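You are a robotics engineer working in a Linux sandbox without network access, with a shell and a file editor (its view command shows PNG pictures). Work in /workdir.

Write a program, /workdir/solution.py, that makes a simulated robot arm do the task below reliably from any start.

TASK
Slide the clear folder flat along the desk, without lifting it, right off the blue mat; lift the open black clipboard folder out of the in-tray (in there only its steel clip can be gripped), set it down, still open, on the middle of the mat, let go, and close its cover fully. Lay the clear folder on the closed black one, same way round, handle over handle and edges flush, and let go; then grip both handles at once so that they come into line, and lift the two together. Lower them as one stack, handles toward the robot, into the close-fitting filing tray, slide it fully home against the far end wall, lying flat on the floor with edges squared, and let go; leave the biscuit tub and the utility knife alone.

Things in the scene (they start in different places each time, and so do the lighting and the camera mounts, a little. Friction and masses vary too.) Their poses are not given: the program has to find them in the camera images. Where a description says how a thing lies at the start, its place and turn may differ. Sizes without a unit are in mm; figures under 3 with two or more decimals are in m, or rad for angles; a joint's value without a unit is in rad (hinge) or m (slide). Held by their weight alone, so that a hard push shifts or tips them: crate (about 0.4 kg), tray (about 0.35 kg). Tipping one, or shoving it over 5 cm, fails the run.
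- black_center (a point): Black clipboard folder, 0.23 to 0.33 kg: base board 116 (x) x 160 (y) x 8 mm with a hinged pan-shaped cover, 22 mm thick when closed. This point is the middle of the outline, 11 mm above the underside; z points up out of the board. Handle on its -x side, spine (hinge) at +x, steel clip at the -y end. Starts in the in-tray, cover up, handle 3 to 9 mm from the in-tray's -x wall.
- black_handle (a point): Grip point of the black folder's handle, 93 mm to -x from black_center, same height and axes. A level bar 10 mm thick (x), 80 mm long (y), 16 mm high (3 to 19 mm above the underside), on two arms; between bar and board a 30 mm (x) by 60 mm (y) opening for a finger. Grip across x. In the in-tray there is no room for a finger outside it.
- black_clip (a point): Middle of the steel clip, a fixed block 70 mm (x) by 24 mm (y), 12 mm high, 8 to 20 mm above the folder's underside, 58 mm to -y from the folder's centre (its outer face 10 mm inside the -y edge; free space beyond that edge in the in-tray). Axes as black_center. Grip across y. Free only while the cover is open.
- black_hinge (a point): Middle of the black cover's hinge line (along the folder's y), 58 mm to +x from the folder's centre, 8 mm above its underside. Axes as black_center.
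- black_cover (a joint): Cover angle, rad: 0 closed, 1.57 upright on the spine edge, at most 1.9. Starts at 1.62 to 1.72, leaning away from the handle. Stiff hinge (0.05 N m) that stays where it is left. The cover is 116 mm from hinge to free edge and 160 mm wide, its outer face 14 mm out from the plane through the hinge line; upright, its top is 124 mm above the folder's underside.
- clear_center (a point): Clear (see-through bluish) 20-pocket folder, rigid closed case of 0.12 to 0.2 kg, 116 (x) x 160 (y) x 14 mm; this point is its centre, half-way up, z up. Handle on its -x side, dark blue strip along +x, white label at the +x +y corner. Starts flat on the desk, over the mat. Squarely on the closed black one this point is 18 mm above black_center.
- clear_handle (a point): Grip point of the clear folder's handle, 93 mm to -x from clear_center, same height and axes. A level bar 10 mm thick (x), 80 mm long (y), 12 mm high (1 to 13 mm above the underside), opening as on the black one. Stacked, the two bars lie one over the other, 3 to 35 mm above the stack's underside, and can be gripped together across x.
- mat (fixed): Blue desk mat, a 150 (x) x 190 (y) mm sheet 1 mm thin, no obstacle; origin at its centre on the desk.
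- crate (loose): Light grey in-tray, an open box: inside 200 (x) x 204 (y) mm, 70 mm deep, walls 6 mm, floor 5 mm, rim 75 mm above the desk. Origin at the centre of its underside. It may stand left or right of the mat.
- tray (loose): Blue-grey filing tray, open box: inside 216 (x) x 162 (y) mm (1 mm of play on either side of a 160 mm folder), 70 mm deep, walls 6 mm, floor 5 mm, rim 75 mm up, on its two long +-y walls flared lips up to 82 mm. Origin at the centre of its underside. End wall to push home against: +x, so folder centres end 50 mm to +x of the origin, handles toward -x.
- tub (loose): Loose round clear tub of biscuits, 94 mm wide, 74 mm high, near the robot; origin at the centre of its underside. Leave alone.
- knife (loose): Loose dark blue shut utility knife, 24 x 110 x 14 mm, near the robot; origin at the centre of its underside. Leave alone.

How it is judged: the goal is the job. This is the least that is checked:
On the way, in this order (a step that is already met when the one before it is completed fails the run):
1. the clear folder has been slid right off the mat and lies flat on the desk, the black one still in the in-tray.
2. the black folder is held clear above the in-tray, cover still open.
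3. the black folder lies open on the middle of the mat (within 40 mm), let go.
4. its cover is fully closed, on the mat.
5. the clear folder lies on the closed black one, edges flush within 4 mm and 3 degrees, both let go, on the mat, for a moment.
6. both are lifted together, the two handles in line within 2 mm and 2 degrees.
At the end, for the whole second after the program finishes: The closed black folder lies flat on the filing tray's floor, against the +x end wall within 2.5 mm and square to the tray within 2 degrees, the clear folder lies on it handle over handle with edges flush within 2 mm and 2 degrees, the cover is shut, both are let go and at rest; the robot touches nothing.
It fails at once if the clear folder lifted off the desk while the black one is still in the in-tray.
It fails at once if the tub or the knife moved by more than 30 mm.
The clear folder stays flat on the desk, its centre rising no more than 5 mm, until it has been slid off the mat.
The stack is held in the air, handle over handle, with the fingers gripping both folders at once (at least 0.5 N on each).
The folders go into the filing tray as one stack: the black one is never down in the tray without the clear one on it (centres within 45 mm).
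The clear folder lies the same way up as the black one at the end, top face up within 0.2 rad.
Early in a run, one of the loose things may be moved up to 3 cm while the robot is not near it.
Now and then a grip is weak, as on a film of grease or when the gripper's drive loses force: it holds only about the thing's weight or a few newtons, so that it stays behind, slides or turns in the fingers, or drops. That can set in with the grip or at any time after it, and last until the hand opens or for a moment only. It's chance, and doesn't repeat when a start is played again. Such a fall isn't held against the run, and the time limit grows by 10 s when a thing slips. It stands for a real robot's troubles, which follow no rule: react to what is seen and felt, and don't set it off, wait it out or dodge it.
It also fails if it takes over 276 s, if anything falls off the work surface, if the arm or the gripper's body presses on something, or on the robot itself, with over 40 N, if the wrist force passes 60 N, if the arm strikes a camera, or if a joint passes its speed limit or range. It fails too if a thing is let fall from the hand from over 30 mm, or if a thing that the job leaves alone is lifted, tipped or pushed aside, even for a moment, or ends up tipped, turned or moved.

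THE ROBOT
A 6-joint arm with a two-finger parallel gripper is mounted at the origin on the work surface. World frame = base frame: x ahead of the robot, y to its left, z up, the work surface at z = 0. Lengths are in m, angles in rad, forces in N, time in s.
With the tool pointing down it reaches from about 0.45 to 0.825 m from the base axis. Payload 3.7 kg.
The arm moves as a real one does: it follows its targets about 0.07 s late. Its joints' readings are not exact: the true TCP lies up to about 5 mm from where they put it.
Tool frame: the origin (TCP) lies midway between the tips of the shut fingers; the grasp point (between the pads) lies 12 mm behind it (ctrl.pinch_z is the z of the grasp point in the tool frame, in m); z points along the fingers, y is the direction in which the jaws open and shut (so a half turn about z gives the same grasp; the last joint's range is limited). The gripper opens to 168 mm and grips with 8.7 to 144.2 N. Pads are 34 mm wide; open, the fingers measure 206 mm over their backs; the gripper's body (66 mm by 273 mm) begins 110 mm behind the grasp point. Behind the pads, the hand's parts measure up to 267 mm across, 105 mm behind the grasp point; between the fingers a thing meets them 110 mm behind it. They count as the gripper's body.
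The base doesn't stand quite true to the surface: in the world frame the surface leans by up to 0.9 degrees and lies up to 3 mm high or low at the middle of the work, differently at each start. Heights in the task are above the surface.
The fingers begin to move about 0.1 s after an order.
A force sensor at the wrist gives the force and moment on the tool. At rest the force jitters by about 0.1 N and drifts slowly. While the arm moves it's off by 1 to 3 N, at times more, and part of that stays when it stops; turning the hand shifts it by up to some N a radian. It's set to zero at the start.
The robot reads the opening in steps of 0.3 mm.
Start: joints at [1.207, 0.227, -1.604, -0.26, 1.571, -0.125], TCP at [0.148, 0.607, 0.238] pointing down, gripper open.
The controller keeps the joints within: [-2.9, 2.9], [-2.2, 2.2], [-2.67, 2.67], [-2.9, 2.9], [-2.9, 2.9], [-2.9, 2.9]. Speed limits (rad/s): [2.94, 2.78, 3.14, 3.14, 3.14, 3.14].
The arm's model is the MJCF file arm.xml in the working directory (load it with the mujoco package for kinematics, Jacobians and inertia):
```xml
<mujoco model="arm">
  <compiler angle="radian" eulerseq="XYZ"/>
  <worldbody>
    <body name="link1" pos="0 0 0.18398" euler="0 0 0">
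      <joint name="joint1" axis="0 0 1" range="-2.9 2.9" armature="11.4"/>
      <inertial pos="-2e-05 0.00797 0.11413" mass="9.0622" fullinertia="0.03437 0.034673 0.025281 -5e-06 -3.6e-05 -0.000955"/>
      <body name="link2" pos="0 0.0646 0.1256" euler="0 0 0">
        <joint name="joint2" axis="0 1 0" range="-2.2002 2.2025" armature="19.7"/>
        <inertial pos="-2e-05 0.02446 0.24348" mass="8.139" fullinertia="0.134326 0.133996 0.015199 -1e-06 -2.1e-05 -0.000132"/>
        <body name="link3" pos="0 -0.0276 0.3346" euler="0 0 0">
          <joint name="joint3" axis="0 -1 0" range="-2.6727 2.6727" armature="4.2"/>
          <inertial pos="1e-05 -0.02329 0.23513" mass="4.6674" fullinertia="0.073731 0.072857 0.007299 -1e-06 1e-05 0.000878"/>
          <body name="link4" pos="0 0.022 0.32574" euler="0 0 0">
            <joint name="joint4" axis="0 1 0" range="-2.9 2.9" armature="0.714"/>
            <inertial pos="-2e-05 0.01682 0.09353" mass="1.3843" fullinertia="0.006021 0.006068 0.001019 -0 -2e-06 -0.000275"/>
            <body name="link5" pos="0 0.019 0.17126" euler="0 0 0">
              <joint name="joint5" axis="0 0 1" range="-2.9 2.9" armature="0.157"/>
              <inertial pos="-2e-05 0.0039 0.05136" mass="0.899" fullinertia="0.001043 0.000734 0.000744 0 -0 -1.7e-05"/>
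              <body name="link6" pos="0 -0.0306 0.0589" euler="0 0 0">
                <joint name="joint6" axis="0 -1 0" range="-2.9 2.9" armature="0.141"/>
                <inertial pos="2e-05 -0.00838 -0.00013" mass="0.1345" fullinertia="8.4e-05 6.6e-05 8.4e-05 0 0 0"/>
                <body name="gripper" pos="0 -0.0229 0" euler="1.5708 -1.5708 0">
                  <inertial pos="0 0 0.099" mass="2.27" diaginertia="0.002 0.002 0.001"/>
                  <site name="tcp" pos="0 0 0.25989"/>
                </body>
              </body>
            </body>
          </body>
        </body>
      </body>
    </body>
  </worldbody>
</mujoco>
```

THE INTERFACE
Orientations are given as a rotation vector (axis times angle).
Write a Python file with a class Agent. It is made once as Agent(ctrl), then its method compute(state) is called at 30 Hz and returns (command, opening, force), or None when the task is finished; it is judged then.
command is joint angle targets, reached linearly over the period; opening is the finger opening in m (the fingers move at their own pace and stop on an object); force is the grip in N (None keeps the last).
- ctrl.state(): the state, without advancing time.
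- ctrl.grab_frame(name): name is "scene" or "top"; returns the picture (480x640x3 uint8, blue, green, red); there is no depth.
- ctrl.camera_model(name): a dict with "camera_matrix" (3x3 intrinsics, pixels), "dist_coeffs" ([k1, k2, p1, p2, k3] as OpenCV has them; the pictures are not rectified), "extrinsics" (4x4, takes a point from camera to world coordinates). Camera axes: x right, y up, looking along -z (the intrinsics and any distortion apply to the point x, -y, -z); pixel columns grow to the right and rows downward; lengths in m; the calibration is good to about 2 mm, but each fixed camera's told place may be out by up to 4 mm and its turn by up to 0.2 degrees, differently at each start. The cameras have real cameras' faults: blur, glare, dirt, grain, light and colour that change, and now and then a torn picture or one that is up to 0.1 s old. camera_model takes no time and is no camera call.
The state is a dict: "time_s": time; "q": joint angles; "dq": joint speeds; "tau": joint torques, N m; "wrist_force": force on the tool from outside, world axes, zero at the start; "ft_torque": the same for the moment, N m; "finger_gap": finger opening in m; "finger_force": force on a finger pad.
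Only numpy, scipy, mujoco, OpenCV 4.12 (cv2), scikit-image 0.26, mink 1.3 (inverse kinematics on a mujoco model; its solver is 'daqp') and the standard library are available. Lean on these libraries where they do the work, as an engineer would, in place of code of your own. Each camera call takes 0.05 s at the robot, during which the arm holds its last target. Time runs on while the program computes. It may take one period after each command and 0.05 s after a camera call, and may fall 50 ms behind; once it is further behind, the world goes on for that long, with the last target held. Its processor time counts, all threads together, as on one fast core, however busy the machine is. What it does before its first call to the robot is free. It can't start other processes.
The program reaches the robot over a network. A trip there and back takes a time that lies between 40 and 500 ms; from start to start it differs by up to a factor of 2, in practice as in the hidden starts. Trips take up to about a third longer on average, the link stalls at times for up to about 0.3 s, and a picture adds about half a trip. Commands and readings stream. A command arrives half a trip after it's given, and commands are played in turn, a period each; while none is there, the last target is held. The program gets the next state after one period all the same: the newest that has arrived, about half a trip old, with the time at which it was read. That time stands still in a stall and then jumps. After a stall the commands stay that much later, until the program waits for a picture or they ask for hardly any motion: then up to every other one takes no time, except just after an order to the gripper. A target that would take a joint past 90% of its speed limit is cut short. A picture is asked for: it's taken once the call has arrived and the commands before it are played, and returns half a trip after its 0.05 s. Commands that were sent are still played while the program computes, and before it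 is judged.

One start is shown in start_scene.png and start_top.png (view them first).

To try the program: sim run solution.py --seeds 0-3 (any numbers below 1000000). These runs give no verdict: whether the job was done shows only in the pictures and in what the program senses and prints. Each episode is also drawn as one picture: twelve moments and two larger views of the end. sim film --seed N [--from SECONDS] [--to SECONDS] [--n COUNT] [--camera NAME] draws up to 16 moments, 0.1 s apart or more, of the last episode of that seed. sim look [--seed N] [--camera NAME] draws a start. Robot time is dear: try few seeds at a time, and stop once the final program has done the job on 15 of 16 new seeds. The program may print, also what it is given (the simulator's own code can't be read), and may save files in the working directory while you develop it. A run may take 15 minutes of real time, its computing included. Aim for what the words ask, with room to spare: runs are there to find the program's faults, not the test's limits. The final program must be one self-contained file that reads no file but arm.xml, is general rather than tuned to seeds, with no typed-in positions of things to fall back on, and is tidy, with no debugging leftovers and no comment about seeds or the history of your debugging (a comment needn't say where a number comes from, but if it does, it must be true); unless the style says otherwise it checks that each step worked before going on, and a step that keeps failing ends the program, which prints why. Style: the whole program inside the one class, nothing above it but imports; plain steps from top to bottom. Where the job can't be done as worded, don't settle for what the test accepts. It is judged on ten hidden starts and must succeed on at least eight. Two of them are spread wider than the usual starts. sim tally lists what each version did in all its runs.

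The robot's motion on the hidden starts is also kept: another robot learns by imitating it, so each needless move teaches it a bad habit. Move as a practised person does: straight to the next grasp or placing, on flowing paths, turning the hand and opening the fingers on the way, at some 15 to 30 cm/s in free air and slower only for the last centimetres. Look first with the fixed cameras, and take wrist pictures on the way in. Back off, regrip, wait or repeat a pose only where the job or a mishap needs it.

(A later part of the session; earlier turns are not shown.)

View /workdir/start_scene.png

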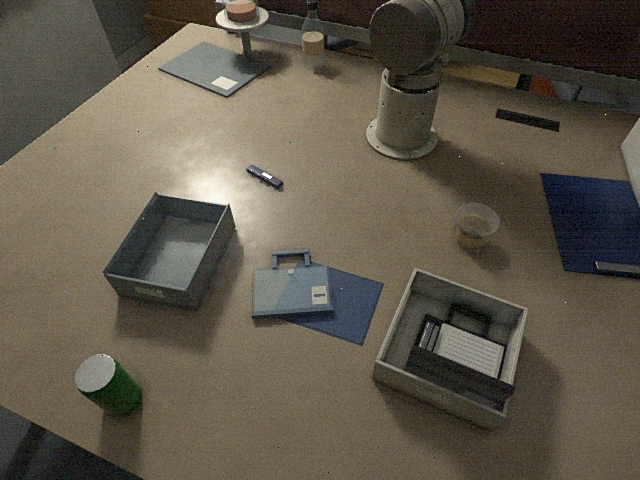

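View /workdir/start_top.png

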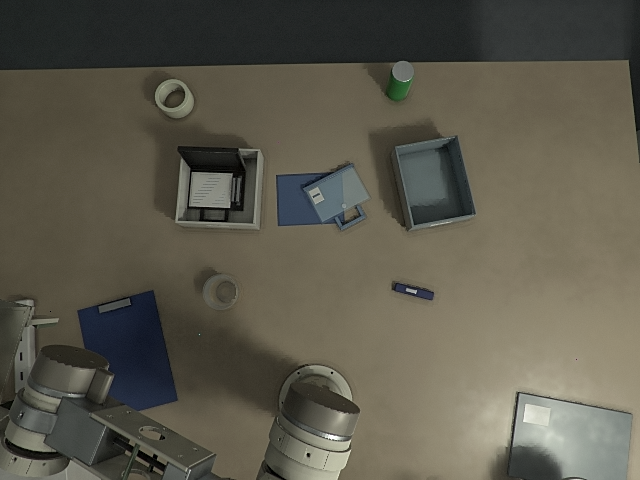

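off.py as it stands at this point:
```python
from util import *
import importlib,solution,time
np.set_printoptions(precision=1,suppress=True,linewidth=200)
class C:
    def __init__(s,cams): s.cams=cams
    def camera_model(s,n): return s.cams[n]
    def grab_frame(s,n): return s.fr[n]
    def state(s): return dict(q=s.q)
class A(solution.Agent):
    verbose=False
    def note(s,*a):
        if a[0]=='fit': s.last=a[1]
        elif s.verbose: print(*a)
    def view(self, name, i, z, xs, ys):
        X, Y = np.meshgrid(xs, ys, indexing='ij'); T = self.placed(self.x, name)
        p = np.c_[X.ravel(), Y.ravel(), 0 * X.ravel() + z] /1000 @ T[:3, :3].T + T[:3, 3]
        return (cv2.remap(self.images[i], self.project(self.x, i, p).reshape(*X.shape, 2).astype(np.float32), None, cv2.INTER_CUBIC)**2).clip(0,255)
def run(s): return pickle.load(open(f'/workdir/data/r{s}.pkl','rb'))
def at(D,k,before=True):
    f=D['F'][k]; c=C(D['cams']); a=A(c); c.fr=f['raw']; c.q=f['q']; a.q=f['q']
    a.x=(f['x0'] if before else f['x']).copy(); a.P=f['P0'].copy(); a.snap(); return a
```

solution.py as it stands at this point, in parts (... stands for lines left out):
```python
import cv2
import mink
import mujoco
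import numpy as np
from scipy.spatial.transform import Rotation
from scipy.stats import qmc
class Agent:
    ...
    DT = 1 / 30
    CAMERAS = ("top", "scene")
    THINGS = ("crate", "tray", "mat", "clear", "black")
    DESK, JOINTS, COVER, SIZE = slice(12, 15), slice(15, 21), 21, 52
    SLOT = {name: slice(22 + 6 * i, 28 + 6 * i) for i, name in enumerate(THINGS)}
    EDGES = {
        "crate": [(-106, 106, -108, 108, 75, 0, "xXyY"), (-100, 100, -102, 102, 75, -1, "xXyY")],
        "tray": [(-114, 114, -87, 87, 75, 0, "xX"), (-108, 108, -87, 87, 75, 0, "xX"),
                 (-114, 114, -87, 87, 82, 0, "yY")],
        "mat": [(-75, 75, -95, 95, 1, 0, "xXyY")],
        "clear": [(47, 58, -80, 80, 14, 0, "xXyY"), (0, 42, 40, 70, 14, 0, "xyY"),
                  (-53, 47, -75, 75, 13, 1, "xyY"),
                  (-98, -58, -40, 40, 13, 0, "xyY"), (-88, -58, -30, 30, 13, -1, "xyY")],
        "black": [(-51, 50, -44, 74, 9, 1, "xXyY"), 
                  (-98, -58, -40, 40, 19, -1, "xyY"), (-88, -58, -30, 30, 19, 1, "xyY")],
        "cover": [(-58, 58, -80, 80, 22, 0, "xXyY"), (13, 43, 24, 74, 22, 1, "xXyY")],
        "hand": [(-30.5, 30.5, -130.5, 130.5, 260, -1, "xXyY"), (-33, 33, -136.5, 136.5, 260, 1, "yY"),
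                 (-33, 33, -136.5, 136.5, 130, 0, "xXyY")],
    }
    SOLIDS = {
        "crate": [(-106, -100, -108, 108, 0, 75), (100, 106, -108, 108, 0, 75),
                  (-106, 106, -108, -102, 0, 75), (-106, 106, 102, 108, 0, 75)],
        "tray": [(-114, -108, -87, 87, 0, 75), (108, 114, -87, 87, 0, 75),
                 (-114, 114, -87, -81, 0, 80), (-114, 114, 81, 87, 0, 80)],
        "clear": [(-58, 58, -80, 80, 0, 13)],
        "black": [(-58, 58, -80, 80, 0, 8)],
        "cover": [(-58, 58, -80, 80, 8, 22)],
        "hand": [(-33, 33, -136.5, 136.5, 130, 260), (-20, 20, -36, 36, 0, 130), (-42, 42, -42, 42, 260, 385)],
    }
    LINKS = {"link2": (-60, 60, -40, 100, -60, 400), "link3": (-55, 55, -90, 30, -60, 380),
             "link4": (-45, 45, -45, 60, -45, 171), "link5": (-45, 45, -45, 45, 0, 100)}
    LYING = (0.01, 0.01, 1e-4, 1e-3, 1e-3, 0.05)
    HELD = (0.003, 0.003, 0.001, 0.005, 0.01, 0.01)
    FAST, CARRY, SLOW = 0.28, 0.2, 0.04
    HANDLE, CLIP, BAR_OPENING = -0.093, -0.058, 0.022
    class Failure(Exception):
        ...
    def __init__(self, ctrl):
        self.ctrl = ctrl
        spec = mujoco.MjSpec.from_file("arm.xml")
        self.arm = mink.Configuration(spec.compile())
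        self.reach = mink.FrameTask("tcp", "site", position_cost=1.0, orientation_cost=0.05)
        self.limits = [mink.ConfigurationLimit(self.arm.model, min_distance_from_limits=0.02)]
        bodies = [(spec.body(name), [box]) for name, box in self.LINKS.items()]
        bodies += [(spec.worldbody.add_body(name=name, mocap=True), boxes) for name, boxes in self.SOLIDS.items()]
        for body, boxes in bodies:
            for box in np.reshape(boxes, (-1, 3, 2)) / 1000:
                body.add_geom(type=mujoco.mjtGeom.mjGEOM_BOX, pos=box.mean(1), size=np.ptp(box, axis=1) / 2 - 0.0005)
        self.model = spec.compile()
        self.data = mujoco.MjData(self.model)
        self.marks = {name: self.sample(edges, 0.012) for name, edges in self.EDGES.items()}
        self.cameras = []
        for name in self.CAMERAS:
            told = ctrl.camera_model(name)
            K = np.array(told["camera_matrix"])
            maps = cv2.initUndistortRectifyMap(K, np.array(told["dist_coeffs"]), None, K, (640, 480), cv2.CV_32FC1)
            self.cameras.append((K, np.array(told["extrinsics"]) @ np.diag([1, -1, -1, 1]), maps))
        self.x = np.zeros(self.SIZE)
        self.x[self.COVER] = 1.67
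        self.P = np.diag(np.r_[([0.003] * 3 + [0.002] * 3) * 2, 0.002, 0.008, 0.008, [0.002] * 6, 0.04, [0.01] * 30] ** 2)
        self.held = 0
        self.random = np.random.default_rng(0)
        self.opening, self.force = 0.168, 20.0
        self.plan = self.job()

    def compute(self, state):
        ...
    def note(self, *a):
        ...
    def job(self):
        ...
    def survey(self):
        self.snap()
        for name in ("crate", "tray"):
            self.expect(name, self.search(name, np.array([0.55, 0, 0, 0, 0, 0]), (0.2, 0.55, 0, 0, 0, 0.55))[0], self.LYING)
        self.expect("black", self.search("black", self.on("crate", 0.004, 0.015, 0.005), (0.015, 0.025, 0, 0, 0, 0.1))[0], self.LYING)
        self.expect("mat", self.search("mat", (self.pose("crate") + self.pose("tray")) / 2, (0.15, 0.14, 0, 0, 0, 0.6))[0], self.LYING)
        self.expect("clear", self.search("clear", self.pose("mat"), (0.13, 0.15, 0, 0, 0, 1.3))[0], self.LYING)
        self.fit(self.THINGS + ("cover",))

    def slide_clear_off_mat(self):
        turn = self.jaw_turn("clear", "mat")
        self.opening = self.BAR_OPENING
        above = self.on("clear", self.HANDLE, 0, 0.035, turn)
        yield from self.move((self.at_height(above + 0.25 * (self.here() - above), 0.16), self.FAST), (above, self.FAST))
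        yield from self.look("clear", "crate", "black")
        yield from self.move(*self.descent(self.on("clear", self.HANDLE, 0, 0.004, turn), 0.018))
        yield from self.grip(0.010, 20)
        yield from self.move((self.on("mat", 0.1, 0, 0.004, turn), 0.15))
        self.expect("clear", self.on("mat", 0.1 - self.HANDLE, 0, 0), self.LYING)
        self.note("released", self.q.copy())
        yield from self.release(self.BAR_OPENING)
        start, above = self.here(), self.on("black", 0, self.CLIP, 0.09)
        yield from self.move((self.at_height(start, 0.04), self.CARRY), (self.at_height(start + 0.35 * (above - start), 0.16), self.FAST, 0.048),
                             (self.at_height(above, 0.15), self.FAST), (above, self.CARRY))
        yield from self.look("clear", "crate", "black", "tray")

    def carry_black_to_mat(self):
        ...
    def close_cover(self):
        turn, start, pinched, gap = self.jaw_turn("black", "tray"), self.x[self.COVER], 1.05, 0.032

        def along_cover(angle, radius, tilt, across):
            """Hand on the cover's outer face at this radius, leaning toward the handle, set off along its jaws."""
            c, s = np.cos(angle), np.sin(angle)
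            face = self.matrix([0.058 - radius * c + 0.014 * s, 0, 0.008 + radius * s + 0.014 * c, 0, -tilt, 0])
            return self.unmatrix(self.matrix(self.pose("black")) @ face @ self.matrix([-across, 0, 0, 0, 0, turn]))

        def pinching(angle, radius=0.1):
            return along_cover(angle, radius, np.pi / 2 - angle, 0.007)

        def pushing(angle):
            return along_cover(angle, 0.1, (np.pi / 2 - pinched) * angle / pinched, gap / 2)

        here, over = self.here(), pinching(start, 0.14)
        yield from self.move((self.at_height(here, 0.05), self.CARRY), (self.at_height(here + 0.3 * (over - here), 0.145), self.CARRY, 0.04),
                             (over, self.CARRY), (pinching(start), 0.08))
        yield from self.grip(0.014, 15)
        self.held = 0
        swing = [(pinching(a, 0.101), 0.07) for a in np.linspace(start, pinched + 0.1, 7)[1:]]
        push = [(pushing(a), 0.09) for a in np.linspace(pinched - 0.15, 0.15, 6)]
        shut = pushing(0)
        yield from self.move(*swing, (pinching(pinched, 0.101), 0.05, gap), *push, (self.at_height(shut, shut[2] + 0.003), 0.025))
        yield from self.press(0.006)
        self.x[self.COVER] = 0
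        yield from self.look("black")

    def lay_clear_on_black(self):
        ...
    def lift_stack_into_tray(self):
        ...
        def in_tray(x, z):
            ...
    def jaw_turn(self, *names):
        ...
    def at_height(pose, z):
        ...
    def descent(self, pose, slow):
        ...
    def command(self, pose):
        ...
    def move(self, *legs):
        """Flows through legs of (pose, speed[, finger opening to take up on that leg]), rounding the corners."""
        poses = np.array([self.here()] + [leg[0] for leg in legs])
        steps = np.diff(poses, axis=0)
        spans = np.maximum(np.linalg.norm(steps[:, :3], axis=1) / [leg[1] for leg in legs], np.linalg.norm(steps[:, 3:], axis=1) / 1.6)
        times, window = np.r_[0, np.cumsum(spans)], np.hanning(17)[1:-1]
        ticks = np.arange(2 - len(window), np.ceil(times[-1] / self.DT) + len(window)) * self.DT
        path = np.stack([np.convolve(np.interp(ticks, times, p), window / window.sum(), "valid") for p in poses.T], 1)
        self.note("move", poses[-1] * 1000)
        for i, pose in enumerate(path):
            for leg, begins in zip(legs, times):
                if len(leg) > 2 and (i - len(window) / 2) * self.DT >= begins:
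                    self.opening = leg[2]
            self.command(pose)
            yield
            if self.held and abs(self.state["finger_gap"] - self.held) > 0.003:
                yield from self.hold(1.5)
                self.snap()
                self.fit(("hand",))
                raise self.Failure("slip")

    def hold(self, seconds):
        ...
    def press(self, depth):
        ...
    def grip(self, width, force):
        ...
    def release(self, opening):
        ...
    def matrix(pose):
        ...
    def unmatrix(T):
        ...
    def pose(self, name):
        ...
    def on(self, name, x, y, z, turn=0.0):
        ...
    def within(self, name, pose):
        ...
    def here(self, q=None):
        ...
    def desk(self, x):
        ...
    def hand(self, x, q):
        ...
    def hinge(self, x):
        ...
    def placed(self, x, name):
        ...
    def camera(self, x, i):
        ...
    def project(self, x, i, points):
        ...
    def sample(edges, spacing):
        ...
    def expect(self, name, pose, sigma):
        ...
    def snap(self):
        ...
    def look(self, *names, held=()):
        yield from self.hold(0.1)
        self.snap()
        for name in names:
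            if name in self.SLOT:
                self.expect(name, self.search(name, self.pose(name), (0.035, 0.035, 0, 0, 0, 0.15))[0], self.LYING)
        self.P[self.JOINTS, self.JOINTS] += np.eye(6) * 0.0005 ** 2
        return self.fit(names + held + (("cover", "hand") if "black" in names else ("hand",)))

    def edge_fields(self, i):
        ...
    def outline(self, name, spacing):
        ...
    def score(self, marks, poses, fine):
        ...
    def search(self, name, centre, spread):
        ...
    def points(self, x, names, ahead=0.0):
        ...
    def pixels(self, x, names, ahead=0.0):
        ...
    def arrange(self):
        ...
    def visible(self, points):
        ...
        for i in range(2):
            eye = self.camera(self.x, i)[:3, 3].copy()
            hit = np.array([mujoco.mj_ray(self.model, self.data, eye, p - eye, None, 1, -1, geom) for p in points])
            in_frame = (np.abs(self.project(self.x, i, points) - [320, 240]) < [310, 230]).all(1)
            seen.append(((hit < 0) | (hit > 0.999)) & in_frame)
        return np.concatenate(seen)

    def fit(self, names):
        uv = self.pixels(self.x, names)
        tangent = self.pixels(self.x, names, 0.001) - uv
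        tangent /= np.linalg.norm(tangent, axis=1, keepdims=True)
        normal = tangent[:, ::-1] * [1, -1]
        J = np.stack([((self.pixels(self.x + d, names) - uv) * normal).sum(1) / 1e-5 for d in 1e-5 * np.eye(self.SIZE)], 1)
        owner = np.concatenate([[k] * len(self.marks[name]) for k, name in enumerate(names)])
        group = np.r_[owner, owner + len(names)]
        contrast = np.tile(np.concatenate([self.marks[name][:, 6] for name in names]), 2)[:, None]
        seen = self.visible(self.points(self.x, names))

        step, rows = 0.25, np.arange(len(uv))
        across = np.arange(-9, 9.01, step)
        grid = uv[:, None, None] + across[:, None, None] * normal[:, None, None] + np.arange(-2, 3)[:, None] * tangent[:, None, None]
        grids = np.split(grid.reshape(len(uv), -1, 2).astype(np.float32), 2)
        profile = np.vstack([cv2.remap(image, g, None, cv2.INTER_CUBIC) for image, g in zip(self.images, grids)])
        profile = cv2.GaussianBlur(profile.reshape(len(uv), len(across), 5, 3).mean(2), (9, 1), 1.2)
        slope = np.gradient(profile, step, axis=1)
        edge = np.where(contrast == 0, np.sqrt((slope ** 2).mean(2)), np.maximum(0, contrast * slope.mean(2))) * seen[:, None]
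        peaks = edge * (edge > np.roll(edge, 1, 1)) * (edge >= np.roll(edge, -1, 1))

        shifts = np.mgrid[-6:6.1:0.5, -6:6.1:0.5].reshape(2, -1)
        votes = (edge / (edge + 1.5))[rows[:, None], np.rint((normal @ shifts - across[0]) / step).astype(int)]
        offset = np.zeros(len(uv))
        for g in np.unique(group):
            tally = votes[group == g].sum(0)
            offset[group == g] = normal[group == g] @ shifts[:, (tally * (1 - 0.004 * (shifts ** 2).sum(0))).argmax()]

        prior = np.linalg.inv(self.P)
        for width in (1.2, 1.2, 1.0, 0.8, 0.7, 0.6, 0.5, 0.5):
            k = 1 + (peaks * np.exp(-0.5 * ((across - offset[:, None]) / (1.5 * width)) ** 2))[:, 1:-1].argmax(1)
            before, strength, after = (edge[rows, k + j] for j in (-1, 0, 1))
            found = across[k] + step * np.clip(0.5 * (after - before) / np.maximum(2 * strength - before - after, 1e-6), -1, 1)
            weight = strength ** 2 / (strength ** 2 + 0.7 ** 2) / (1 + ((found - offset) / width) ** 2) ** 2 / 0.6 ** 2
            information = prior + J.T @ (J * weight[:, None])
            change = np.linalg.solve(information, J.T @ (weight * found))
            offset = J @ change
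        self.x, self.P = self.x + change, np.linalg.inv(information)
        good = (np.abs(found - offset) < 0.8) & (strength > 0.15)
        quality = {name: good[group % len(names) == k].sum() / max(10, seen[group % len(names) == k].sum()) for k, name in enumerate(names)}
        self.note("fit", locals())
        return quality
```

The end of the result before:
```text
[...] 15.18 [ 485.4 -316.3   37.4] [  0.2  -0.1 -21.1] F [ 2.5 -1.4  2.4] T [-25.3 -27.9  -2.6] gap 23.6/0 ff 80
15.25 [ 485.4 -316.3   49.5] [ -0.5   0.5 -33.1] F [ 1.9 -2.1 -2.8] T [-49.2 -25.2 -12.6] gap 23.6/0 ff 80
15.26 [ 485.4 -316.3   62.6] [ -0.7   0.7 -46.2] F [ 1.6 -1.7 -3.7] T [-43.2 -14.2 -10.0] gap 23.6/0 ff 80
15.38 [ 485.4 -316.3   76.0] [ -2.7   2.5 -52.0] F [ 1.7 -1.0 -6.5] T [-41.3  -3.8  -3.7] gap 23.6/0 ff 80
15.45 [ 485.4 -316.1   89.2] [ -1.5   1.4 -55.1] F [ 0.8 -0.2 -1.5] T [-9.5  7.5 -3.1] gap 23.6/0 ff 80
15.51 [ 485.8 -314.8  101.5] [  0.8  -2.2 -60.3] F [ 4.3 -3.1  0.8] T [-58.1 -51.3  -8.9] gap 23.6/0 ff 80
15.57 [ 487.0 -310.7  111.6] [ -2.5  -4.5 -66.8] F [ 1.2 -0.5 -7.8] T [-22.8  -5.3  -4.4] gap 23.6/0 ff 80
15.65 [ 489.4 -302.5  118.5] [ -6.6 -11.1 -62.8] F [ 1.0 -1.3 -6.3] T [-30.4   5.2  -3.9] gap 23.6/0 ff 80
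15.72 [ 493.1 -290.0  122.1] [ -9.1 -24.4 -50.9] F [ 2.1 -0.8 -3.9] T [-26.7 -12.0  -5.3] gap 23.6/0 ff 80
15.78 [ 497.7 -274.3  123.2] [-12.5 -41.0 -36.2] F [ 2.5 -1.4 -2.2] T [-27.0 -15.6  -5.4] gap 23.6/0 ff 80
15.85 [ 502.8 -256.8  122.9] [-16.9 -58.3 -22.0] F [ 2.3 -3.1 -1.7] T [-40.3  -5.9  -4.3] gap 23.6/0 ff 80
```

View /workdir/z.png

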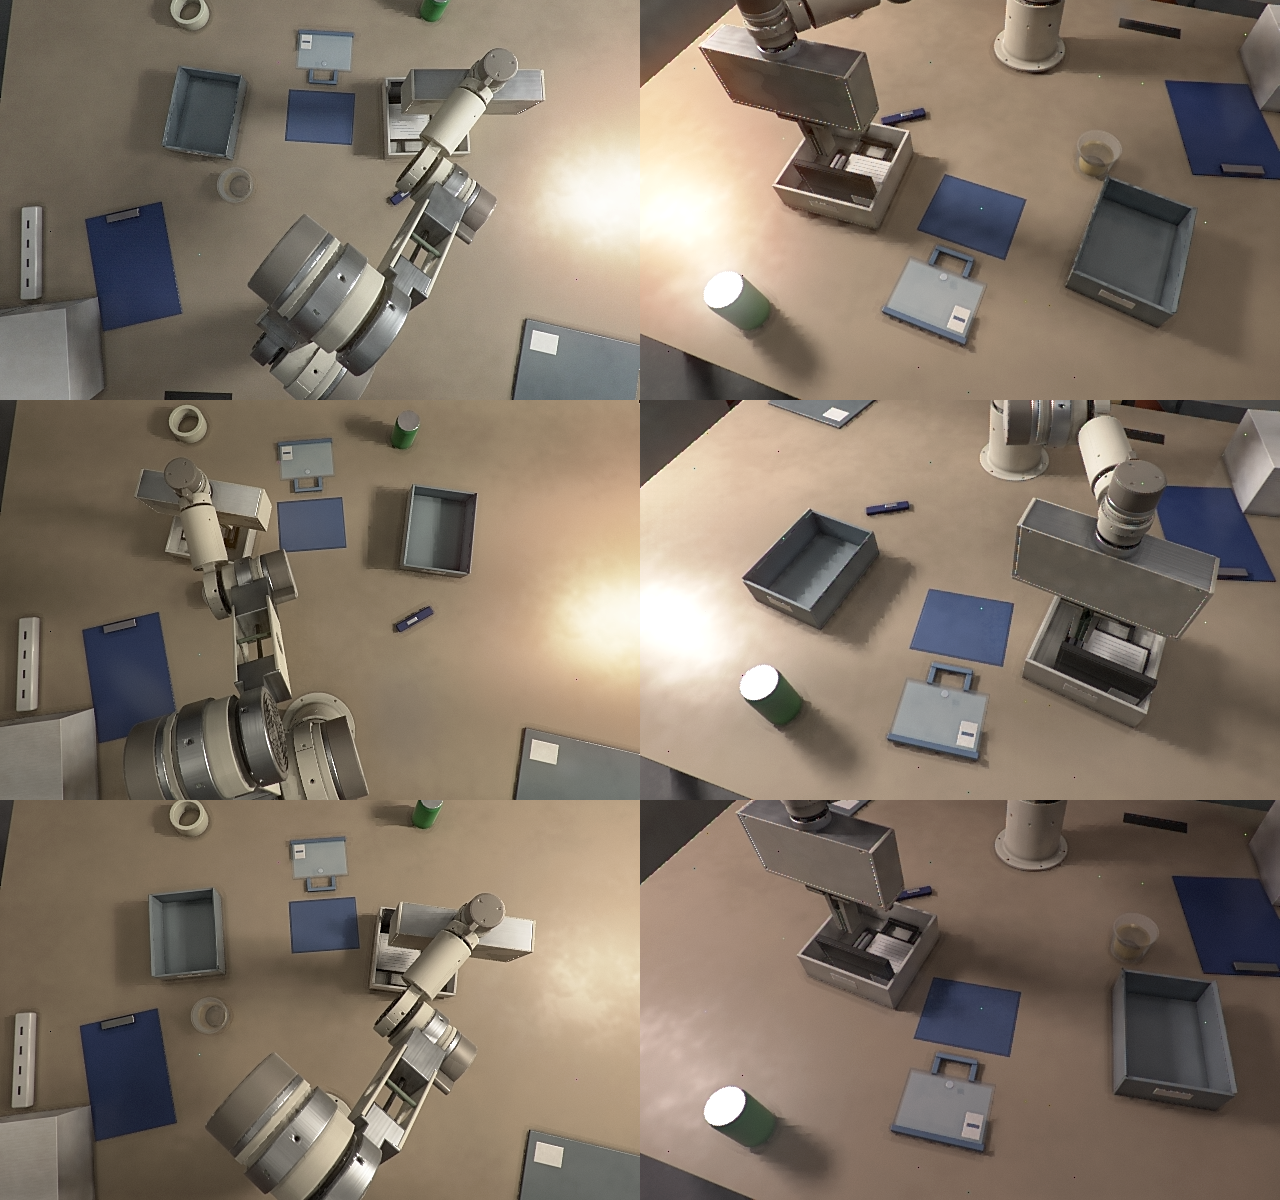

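```bash
cd /workdir; mkdir -p set1; cp data/r[0-8].pkl set1/; python - <<'E'
s=open('solution.py').read()
a=s.index('        self.expect("black", self.search("black", self.on("crate"'); b=s.index('    def slide_clear')
s=s[:a]+'''        self.fit(("crate", "tray"), 6)
        self.expect("black", self.search("black", self.on("crate", 0.004, 0.015, 0.005), (0.015, 0.025, 0, 0, 0, 0.1))[0], self.LYING)
        self.expect("mat", self.search("mat", (self.pose("crate") + self.pose("tray")) / 2, (0.15, 0.14, 0, 0, 0, 0.6))[0], self.LYING)
        self.expect("clear", self.search("clear", self.pose("mat"), (0.13, 0.15, 0, 0, 0, 1.3))[0], self.LYING)
        self.fit(("mat", "clear", "black", "cover"))

'''+s[b:]
s=s.replace('def fit(self, names):','def fit(self, names, leeway=0):').replace('np.mgrid[-6:6.1:0.5, -6:6.1:0.5]','np.mgrid[-leeway:leeway + 0.1:0.5, -leeway:leeway + 0.1:0.5]')
s=s.replace('''        self.snap()
        for name in names:''','''        self.snap()
        self.P[self.JOINTS, self.JOINTS] += np.eye(6) * 0.0005 ** 2
        self.fit(("hand",), 1.5 if self.calibrated else 6)
        self.calibrated = True
        for name in names:''').replace('''        self.P[self.JOINTS, self.JOINTS] += np.eye(6) * 0.0005 ** 2
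        return self.fit(names + held + (("cover", "hand") if "black" in names else ("hand",)))''','''        return self.fit(names + held + (("cover",) if "black" in names else ()))''').replace('        self.held = 0\n        self.random','        self.held, self.calibrated = 0, False\n        self.random')
open('solution.py','w').write(s)
E
cat > replay.py <<'E'
from off import *
import glob,sys
from multiprocessing import Pool
def tags(a,name):
    out=[]
    for i,e in enumerate(a.EDGES[name]):
        for side in "yXYx":
            if side in e[6]: out+=[f'{name}{i}{side}']*len(a.sample([(*e[:6],side)],a.SPACING if hasattr(a,'SPACING') else .012))
    return out
class R(A):
    def note(s,*a):
        if a[0]=='fit':
            l=a[1]; s.last=l; tg=sum([tags(s,n) for n in l['names']],[]); n=len(tg)
            for i in np.flatnonzero(l['seen']): s.stats.append((s.k,tg[i%n],i//n,l['found'][i]-l['offset'][i],l['strength'][i]))
            s.Q.update({(s.k,k):v for k,v in l['quality'].items()})
            s.Fs.append(dict(k=s.k,raw=s.ctrl.fr,uv=l['uv']+l['normal']*l['offset'][:,None],good=l['good'],seen=l['seen'],group=l['group']))
def replay(path,cls=R):
    D=pickle.load(open(path,'rb')); c=C(D['cams']); a=cls(c); a.stats=[]; a.Q={}; a.Fs=[]; L=D['L']
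    F=[f for i,f in enumerate(D['F']) if i==0 or f['t']!=D['F'][i-1]['t']]
    rel=[L[i]['q'] for i in range(1,len(L)) if L[i-1]['op']==0 and L[i]['op']>0]
    rel=[L[i]['cmd'] for i in range(1,len(L)) if L[i-1]['op']==0 and L[i]['op']>0]
    grp=[L[i]['cmd'] for i in range(1,len(L)) if L[i-1]['op']>0 and L[i]['op']==0]
    M={}
    def look(k,*n,**kw):
        a.k=k; c.fr=F[k]['raw']; c.q=a.q=F[k]['q']; a.state=dict(q=a.q)
        g=a.survey() if k==0 else a.look(*n,**kw)
        if g is not None: list(g)
    def w(n,q): return a.within(n,a.here(q))*1000
    def yaw(v): return (v[5]+785.4)%1570.8-785.4
    def frm(q,off): return a.unmatrix(a.matrix(a.here(q))@np.linalg.inv(a.matrix(off)))
    def flat(p,z): return np.r_[p[:2],z,0,0,p[5]]
    look(0); b0=a.within('crate',a.pose('black'))*1000; look(1,'clear','crate','black'); h=w('clear',grp[0]); x1=a.x.copy()
    a.expect('clear',flat(frm(rel[0],[-.093,h[1]/1000,.004,0,0,np.sign(h[5])*np.pi/2]),0),a.LYING)
    look(2,'clear','crate','black','tray'); v=w('clear',rel[0]); M['c3x']=v[0]+93; M['c3y']=v[1]-h[1]; M['c3a']=yaw(v)
    b2=a.within('crate',a.pose('black'))*1000; M['b0x'],M['b0y'],M['b0a']=b0[[0,1,5]]; M['db_x'],M['db_y']=(b2-b0)[:2]
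    x2=a.x; a.x=a.x.copy(); a.x[:21]=x1[:21]; e=a.here(rel[0]); a.x=x2; M['L1x']=M['c3x']+(e-a.here(rel[0]))[0]*1000
    if len(F)>=8:
        h=w('black',grp[1]); a.expect('black',flat(frm(rel[1],[h[0]/1000,-.058,.011,0,0,0]),0),a.LYING)
        look(3,'black'); v=w('black',rel[1]); M['b4x']=v[0]-h[0]; M['b4y']=v[1]+58; M['b4a']=yaw(v); M['cov']=a.x[21]*10
        a.x[21]=0; look(4,'black'); v=w('black',rel[1]); M['b5x']=v[0]-h[0]; M['b5y']=v[1]+58; M['b5a']=yaw(v)
        t=[l for l in L if F[4]['t']-1.5<l['time_s']<=F[4]['t'] and l['m'][2]<.028 and l['wrist_force'][2]>2.5]
        if t: M['z']=a.here(t[0]['q'])[2]*1000-22+t[0]['wrist_force'][2]/12
        h=w('clear',grp[3]); a.expect('clear',flat(frm(rel[3],[-.093,h[1]/1000,.003,0,0,np.sign(h[5])*np.pi/2]),.022),a.LYING)
        look(5,'clear','tray'); v=w('clear',rel[3]); M['c7x']=v[0]+93; M['c7y']=v[1]-h[1]; M['c7a']=yaw(v)
        M['flush']=a.within('black',a.pose('clear'))[1]*1000; t7=a.pose('tray')
        hold=w('clear',grp[4])/1000; hold[0]=-.093; hb=w('black',grp[4])/1000
        a.expect('clear',frm(F[6]['q'],hold),a.HELD); a.expect('black',frm(F[6]['q'],hb),a.HELD)
        look(6,'tray',held=('clear',)); v=w('clear',F[6]['q']); M['c8x']=v[0]+93; M['c8y']=v[1]-hold[1]*1000; M['t8y']=(a.pose('tray')-t7)[1]*1000
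        a.expect('black',a.on('tray',.05,0,.005),a.LYING); a.expect('clear',a.on('tray',.05,0,.027),a.LYING)
        look(7,'tray','clear'); v=a.within('tray',a.pose('clear'))*1000; M['ex'],M['ey']=v[:2]
    pickle.dump(dict(F=a.Fs,cams=D['cams']),open('data/rp'+path.split('/r')[-1],'wb'))
    return path,M,a.stats,a.Q
def table(res,edges=True):
    keys=list(max((r[1] for r in res),key=len))
    print('      '+''.join('%6s'%k for k in keys))
    for p,M,_,_ in res: print('%-6s'%p.split('/r')[-1][:-4]+''.join('%6.1f'%M[k] if k in M else '      ' for k in keys))
    for nm,f in (('med',np.median),('std',np.std)): print('%-6s'%nm+''.join('%6.1f'%f([r[1][k] for r in res if k in r[1]]) for k in keys))
    if not edges: return
    S={}
    for r in res:
        T={}
        for k,t,cam,e,b in r[2]: T.setdefault((t,cam,k),[]).append((e,b))
        for (t,cam,k),v in T.items():
            if len(v)>=2: S.setdefault(t+('S' if t[:5] in('cover','black') and k==4 else ''),[[],[]])[cam].append(np.median(v,0))
    for t in sorted(S):
        print('%-9s'%t,*['| n=%3d med %5.2f mad %.2f p90 %.2f b %.2f'%(len(a),np.median(a[:,0]),np.median(np.abs(a[:,0]-np.median(a[:,0]))),np.percentile(np.abs(a[:,0]),90),np.median(a[:,1])) if len(a) else '|'+' '*40 for a in map(np.array,S[t])])
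if __name__=='__main__':
    res=Pool(4).map(replay,sorted(glob.glob('set*/r*.pkl'))); table(res,len(sys.argv)>1); pickle.dump(res,open('data/res.pkl','wb'))
E
export OMP_NUM_THREADS=1 OPENBLAS_NUM_THREADS=1; time python replay.py e
```

```text
         c3x   c3y   c3a   b0x   b0y   b0a  db_x  db_y   L1x   b4x   b4y   b4a   cov   b5x   b5y   b5a     z   c7x   c7y   c7a flush   c8x   c8y   t8y    ex    ey
0       -0.4   0.3   7.7   4.9  18.3   3.1  -1.0   2.5  -0.6  -7.1  -1.5  -9.4  16.9  -7.2   1.2 -10.3   3.7   0.6  -0.0  -0.7  -0.2  -0.3   0.1  -2.2  53.7  -0.0
1       -1.5   0.8   3.8   0.7  19.8  -9.0   0.0  -0.1  -1.9   0.7  -1.3   8.5  16.4   4.0   0.3  10.5   0.2  -1.7  -0.3   4.2  -0.6   0.5   1.8  -0.2  50.1  -3.1
2       -0.1   0.2   5.7   4.3  19.1   2.5  -0.4  -0.7  -0.2   1.0  -1.8   2.9  16.4   5.3  -0.4   9.7   3.8   1.2  -0.1   5.6   3.8   0.2   0.3   1.3  38.8   0.1
3        0.1   0.7   8.1   1.4  19.8  -5.3  -0.6   9.1  -0.2                                                                                                      
4       -1.9   0.2   2.2   3.4  20.8   1.3   0.2  -0.2  -3.4                                                                                                      
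5       -3.9  -0.0  -1.8   6.4  20.5  -1.3   1.3   1.9  -5.0  -1.9  -2.2 -13.8  17.1   6.2  -0.8 -10.9   0.6  -0.9  -0.9   5.9   0.3  -0.2   1.1  -0.3  50.1  -1.1
6       -2.7  -1.3   0.3   0.8  16.3  -7.8  -0.8   1.3  -3.6  -4.2  -1.4 -20.0  16.3   2.8   0.6 -22.2   1.3  -1.3  -0.5  -0.1   0.3  -0.7  -0.1   0.1  50.3   1.1
7       -2.0   1.2   6.4   3.8  18.7  -8.7  -0.1  -0.3  -2.2                                                                                                      
8       -2.5  -1.9   3.5   3.5  16.8   0.7   0.0  -0.4  -3.8   0.2  -1.8   1.4  16.8   7.3   0.4  11.7   1.0  -0.4  -0.4   2.1   0.1  -2.2   0.2   0.4  50.0  -1.6
med     -1.9   0.2   3.8   3.5  19.1  -1.3  -0.1  -0.1  -2.2  -0.9  -1.6  -4.0  16.6   4.6   0.4  -0.3   1.1  -0.7  -0.3   3.1   0.2  -0.3   0.3  -0.0  50.1  -0.6
std      1.2   1.0   3.2   1.8   1.5   4.7   0.6   2.9   1.6   2.9   0.3  10.1   0.3   4.8   0.7  13.1   1.5   1.0   0.3   2.6   1.4   0.9   0.7   1.1   4.7   1.4
black0X   | n= 21 med -0.15 mad 0.11 p90 0.29 b 5.11 |                                        
black0Y   | n= 19 med -0.12 mad 0.11 p90 0.72 b 4.43 | n= 21 med -0.53 mad 0.47 p90 1.19 b 4.36
black0x   | n= 28 med -0.00 mad 0.05 p90 0.15 b 5.22 | n= 31 med -0.13 mad 0.06 p90 0.38 b 4.32
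black0y   | n= 18 med  0.27 mad 0.38 p90 0.88 b 2.19 | n= 27 med  0.19 mad 0.31 p90 0.80 b 2.89
black1Y   | n= 26 med -0.02 mad 0.28 p90 1.15 b 1.78 | n= 26 med  0.52 mad 0.86 p90 1.53 b 1.47
black1YS  |                                         | n=  6 med -0.14 mad 0.13 p90 0.42 b 2.03
black1x   | n=  7 med -0.62 mad 0.38 p90 0.90 b 5.23 | n= 25 med  0.47 mad 0.28 p90 1.29 b 1.08
black1xS  |                                         | n=  5 med  0.25 mad 0.07 p90 0.75 b 3.71
black1y   | n= 18 med  0.24 mad 0.39 p90 0.82 b 1.17 | n= 22 med  0.14 mad 0.60 p90 1.50 b 1.75
black2Y   | n= 22 med -0.06 mad 0.17 p90 0.67 b 1.79 | n= 25 med  0.31 mad 0.92 p90 1.57 b 1.25
black2YS  |                                         | n=  6 med -0.42 mad 0.68 p90 1.44 b 1.62
black2x   | n= 18 med  0.00 mad 0.04 p90 0.19 b 3.33 | n= 25 med -0.78 mad 0.54 p90 2.03 b 0.66
black2y   | n= 18 med -0.15 mad 0.77 p90 0.92 b 1.90 | n= 22 med -0.28 mad 0.58 p90 1.25 b 1.16
clear0X   | n= 44 med -0.15 mad 0.35 p90 0.92 b 0.93 | n= 40 med  0.21 mad 0.12 p90 0.63 b 1.61
clear0x   | n= 44 med -0.32 mad 0.27 p90 0.89 b 1.63 | n= 40 med  0.24 mad 0.16 p90 0.83 b 1.16
clear1Y   | n= 32 med  0.05 mad 0.13 p90 0.36 b 1.47 | n= 41 med  0.19 mad 0.14 p90 0.72 b 1.41
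clear1x   | n= 28 med  0.41 mad 0.20 p90 1.00 b 1.44 | n= 45 med  0.09 mad 0.12 p90 0.53 b 1.23
clear1y   | n= 29 med  0.03 mad 0.07 p90 0.25 b 1.43 | n= 45 med -0.09 mad 0.20 p90 0.66 b 1.26
clear2Y   | n= 31 med  0.20 mad 0.18 p90 0.53 b 1.35 | n= 41 med -0.13 mad 0.22 p90 1.64 b 1.37
clear2x   | n= 39 med  0.04 mad 0.16 p90 0.74 b 1.51 | n= 45 med  1.23 mad 0.28 p90 1.67 b 0.98
clear2y   | n= 32 med -0.04 mad 0.07 p90 0.24 b 1.51 | n= 45 med  0.29 mad 0.27 p90 0.75 b 1.06
clear3Y   | n= 26 med  0.15 mad 0.22 p90 0.66 b 2.17 | n= 42 med -0.14 mad 0.13 p90 0.46 b 1.97
clear3x   | n= 20 med  0.07 mad 0.15 p90 0.53 b 2.48 | n= 39 med  0.06 mad 0.21 p90 0.70 b 1.19
clear3y   | n= 26 med -0.19 mad 0.25 p90 0.59 b 0.85 | n= 30 med  0.05 mad 0.16 p90 0.51 b 1.36
clear4Y   | n= 24 med  0.22 mad 0.13 p90 0.47 b 1.21 | n= 40 med  0.05 mad 0.14 p90 0.46 b 2.04
clear4x   | n= 20 med -0.32 mad 0.26 p90 1.12 b 1.16 | n= 28 med -0.05 mad 0.14 p90 0.53 b 2.36
clear4y   | n= 25 med -0.13 mad 0.11 p90 0.41 b 2.55 | n= 27 med  0.35 mad 0.13 p90 0.66 b 2.78
cover0X   |                                         | n=  8 med  0.05 mad 0.41 p90 1.42 b 2.06
cover0XS  | n=  4 med  0.14 mad 0.20 p90 0.80 b 1.10 | n=  6 med -0.05 mad 0.06 p90 0.19 b 1.48
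cover0Y   | n= 12 med -0.30 mad 0.23 p90 0.59 b 1.40 | n= 33 med  0.25 mad 0.43 p90 1.06 b 1.29
cover0YS  | n=  3 med -0.35 mad 0.13 p90 0.45 b 0.62 | n=  6 med -0.04 mad 0.04 p90 0.54 b 0.67
cover0x   | n= 25 med  0.04 mad 0.19 p90 0.31 b 3.18 | n= 33 med  0.05 mad 0.16 p90 0.52 b 0.82
cover0xS  | n=  2 med -0.12 mad 0.17 p90 0.27 b 2.52 | n=  6 med  0.15 mad 0.17 p90 0.36 b 1.50
cover0y   | n= 10 med  0.02 mad 0.06 p90 0.11 b 1.28 | n= 33 med -0.04 mad 0.06 p90 0.22 b 1.96
cover0yS  | n=  6 med -0.15 mad 0.13 p90 0.33 b 1.05 | n=  6 med -0.10 mad 0.12 p90 0.41 b 0.96
cover1X   |                                         | n= 19 med -0.13 mad 1.04 p90 3.13 b 1.47
cover1XS  | n=  1 med -1.00 mad 0.00 p90 1.00 b 5.70 | n=  6 med  0.00 mad 0.08 p90 0.15 b 4.63
cover1Y   |                                         | n= 20 med -0.64 mad 0.29 p90 1.25 b 2.05
cover1YS  | n=  2 med -0.15 mad 0.35 p90 0.47 b 4.90 | n=  6 med -0.41 mad 0.23 p90 0.63 b 4.45
cover1x   |                                         | n= 33 med -0.02 mad 0.08 p90 0.50 b 2.23
cover1xS  |                                         | n=  6 med -0.56 mad 0.05 p90 0.74 b 4.55
cover1y   |                                         | n= 30 med -0.34 mad 0.48 p90 1.29 b 2.03
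cover1yS  |                                         | n=  6 med -0.12 mad 0.22 p90 0.34 b 4.89
crate0X   | n= 22 med  0.04 mad 0.11 p90 1.01 b 1.43 | n= 27 med -0.04 mad 0.05 p90 0.19 b 1.56
crate0Y   | n= 25 med -0.00 mad 0.08 p90 0.18 b 2.80 | n= 27 med -0.05 mad 0.06 p90 0.13 b 2.21
crate0x   | n= 23 med  0.08 mad 0.05 p90 0.29 b 2.41 | n= 22 med -0.04 mad 0.04 p90 0.20 b 1.40
crate0y   | n= 23 med -0.17 mad 0.16 p90 0.53 b 0.96 | n= 27 med -0.01 mad 0.10 p90 0.28 b 1.36
crate1X   | n= 20 med  0.02 mad 0.11 p90 1.27 b 3.02 | n= 27 med  0.05 mad 0.03 p90 0.13 b 3.71
crate1Y   | n= 25 med  0.02 mad 0.08 p90 0.34 b 1.48 | n= 27 med  0.19 mad 0.13 p90 0.63 b 1.36
crate1x   | n= 21 med  0.01 mad 0.04 p90 0.15 b 3.38 | n= 22 med  0.05 mad 0.06 p90 0.19 b 1.97
crate1y   | n= 23 med -0.02 mad 0.06 p90 0.20 b 2.65 | n= 27 med  0.02 mad 0.09 p90 0.44 b 2.37
hand0X    | n= 48 med  0.25 mad 0.33 p90 1.00 b 0.64 | n= 48 med  0.01 mad 0.13 p90 1.18 b 1.55
hand0Y    | n= 29 med -0.30 mad 0.14 p90 0.72 b 1.88 | n= 28 med  0.08 mad 0.20 p90 1.07 b 2.23
hand0x    | n= 48 med -0.01 mad 0.40 p90 0.96 b 0.85 | n= 48 med  0.02 mad 0.16 p90 0.86 b 1.61
hand0y    | n= 40 med -0.25 mad 0.25 p90 1.26 b 1.97 | n= 36 med  0.08 mad 0.29 p90 1.36 b 1.93
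hand1Y    | n= 33 med  0.03 mad 0.12 p90 0.54 b 1.29 | n= 27 med -0.19 mad 0.18 p90 0.53 b 1.84
hand1y    | n= 42 med -0.00 mad 0.10 p90 1.14 b 1.47 | n= 36 med -0.04 mad 0.14 p90 0.41 b 2.01
hand2X    | n=  8 med  0.15 mad 0.17 p90 0.47 b 1.96 | n= 34 med -0.02 mad 0.06 p90 0.22 b 1.83
hand2Y    | n=  5 med -0.04 mad 0.11 p90 0.31 b 2.99 | n= 22 med -0.04 mad 0.14 p90 0.49 b 1.28
hand2x    | n= 26 med  0.14 mad 0.12 p90 0.43 b 1.86 | n= 13 med  0.03 mad 0.05 p90 0.35 b 1.69
hand2y    | n=  5 med  0.23 mad 0.08 p90 0.40 b 1.74 | n= 22 med  0.11 mad 0.33 p90 0.60 b 1.72
mat0X     | n=  9 med -0.05 mad 0.06 p90 0.37 b 2.21 | n=  9 med -0.02 mad 0.01 p90 0.31 b 1.82
mat0Y     | n=  8 med -0.04 mad 0.01 p90 0.14 b 2.26 | n=  8 med  0.01 mad 0.04 p90 0.08 b 2.06
mat0x     | n=  9 med  0.01 mad 0.07 p90 0.36 b 2.12 | n=  9 med -0.08 mad 0.05 p90 0.52 b 1.73
mat0y     | n=  8 med -0.02 mad 0.05 p90 0.30 b 1.64 | n=  8 med -0.00 mad 0.02 p90 0.18 b 1.24
tray0X    | n= 35 med  0.08 mad 0.07 p90 0.39 b 0.53 | n= 36 med -0.02 mad 0.06 p90 0.32 b 1.75
tray0x    | n= 26 med  0.10 mad 0.13 p90 0.50 b 1.33 | n= 36 med -0.01 mad 0.09 p90 1.89 b 0.95
tray1X    | n= 30 med -0.01 mad 0.08 p90 0.13 b 2.04 | n= 36 med -0.03 mad 0.12 p90 0.26 b 2.45
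tray1x    | n= 27 med -0.10 mad 0.08 p90 0.31 b 1.98 | n= 36 med -0.00 mad 0.05 p90 0.18 b 1.98
tray2Y    | n= 32 med  0.00 mad 0.07 p90 0.21 b 2.31 | n= 36 med -0.05 mad 0.05 p90 0.23 b 2.18
tray2y    | n= 28 med  0.08 mad 0.06 p90 0.28 b 2.75 | n= 36 med -0.07 mad 0.05 p90 0.17 b 2.94

real	0m7.454s
user	0m21.142s
sys	0m0.612s
```

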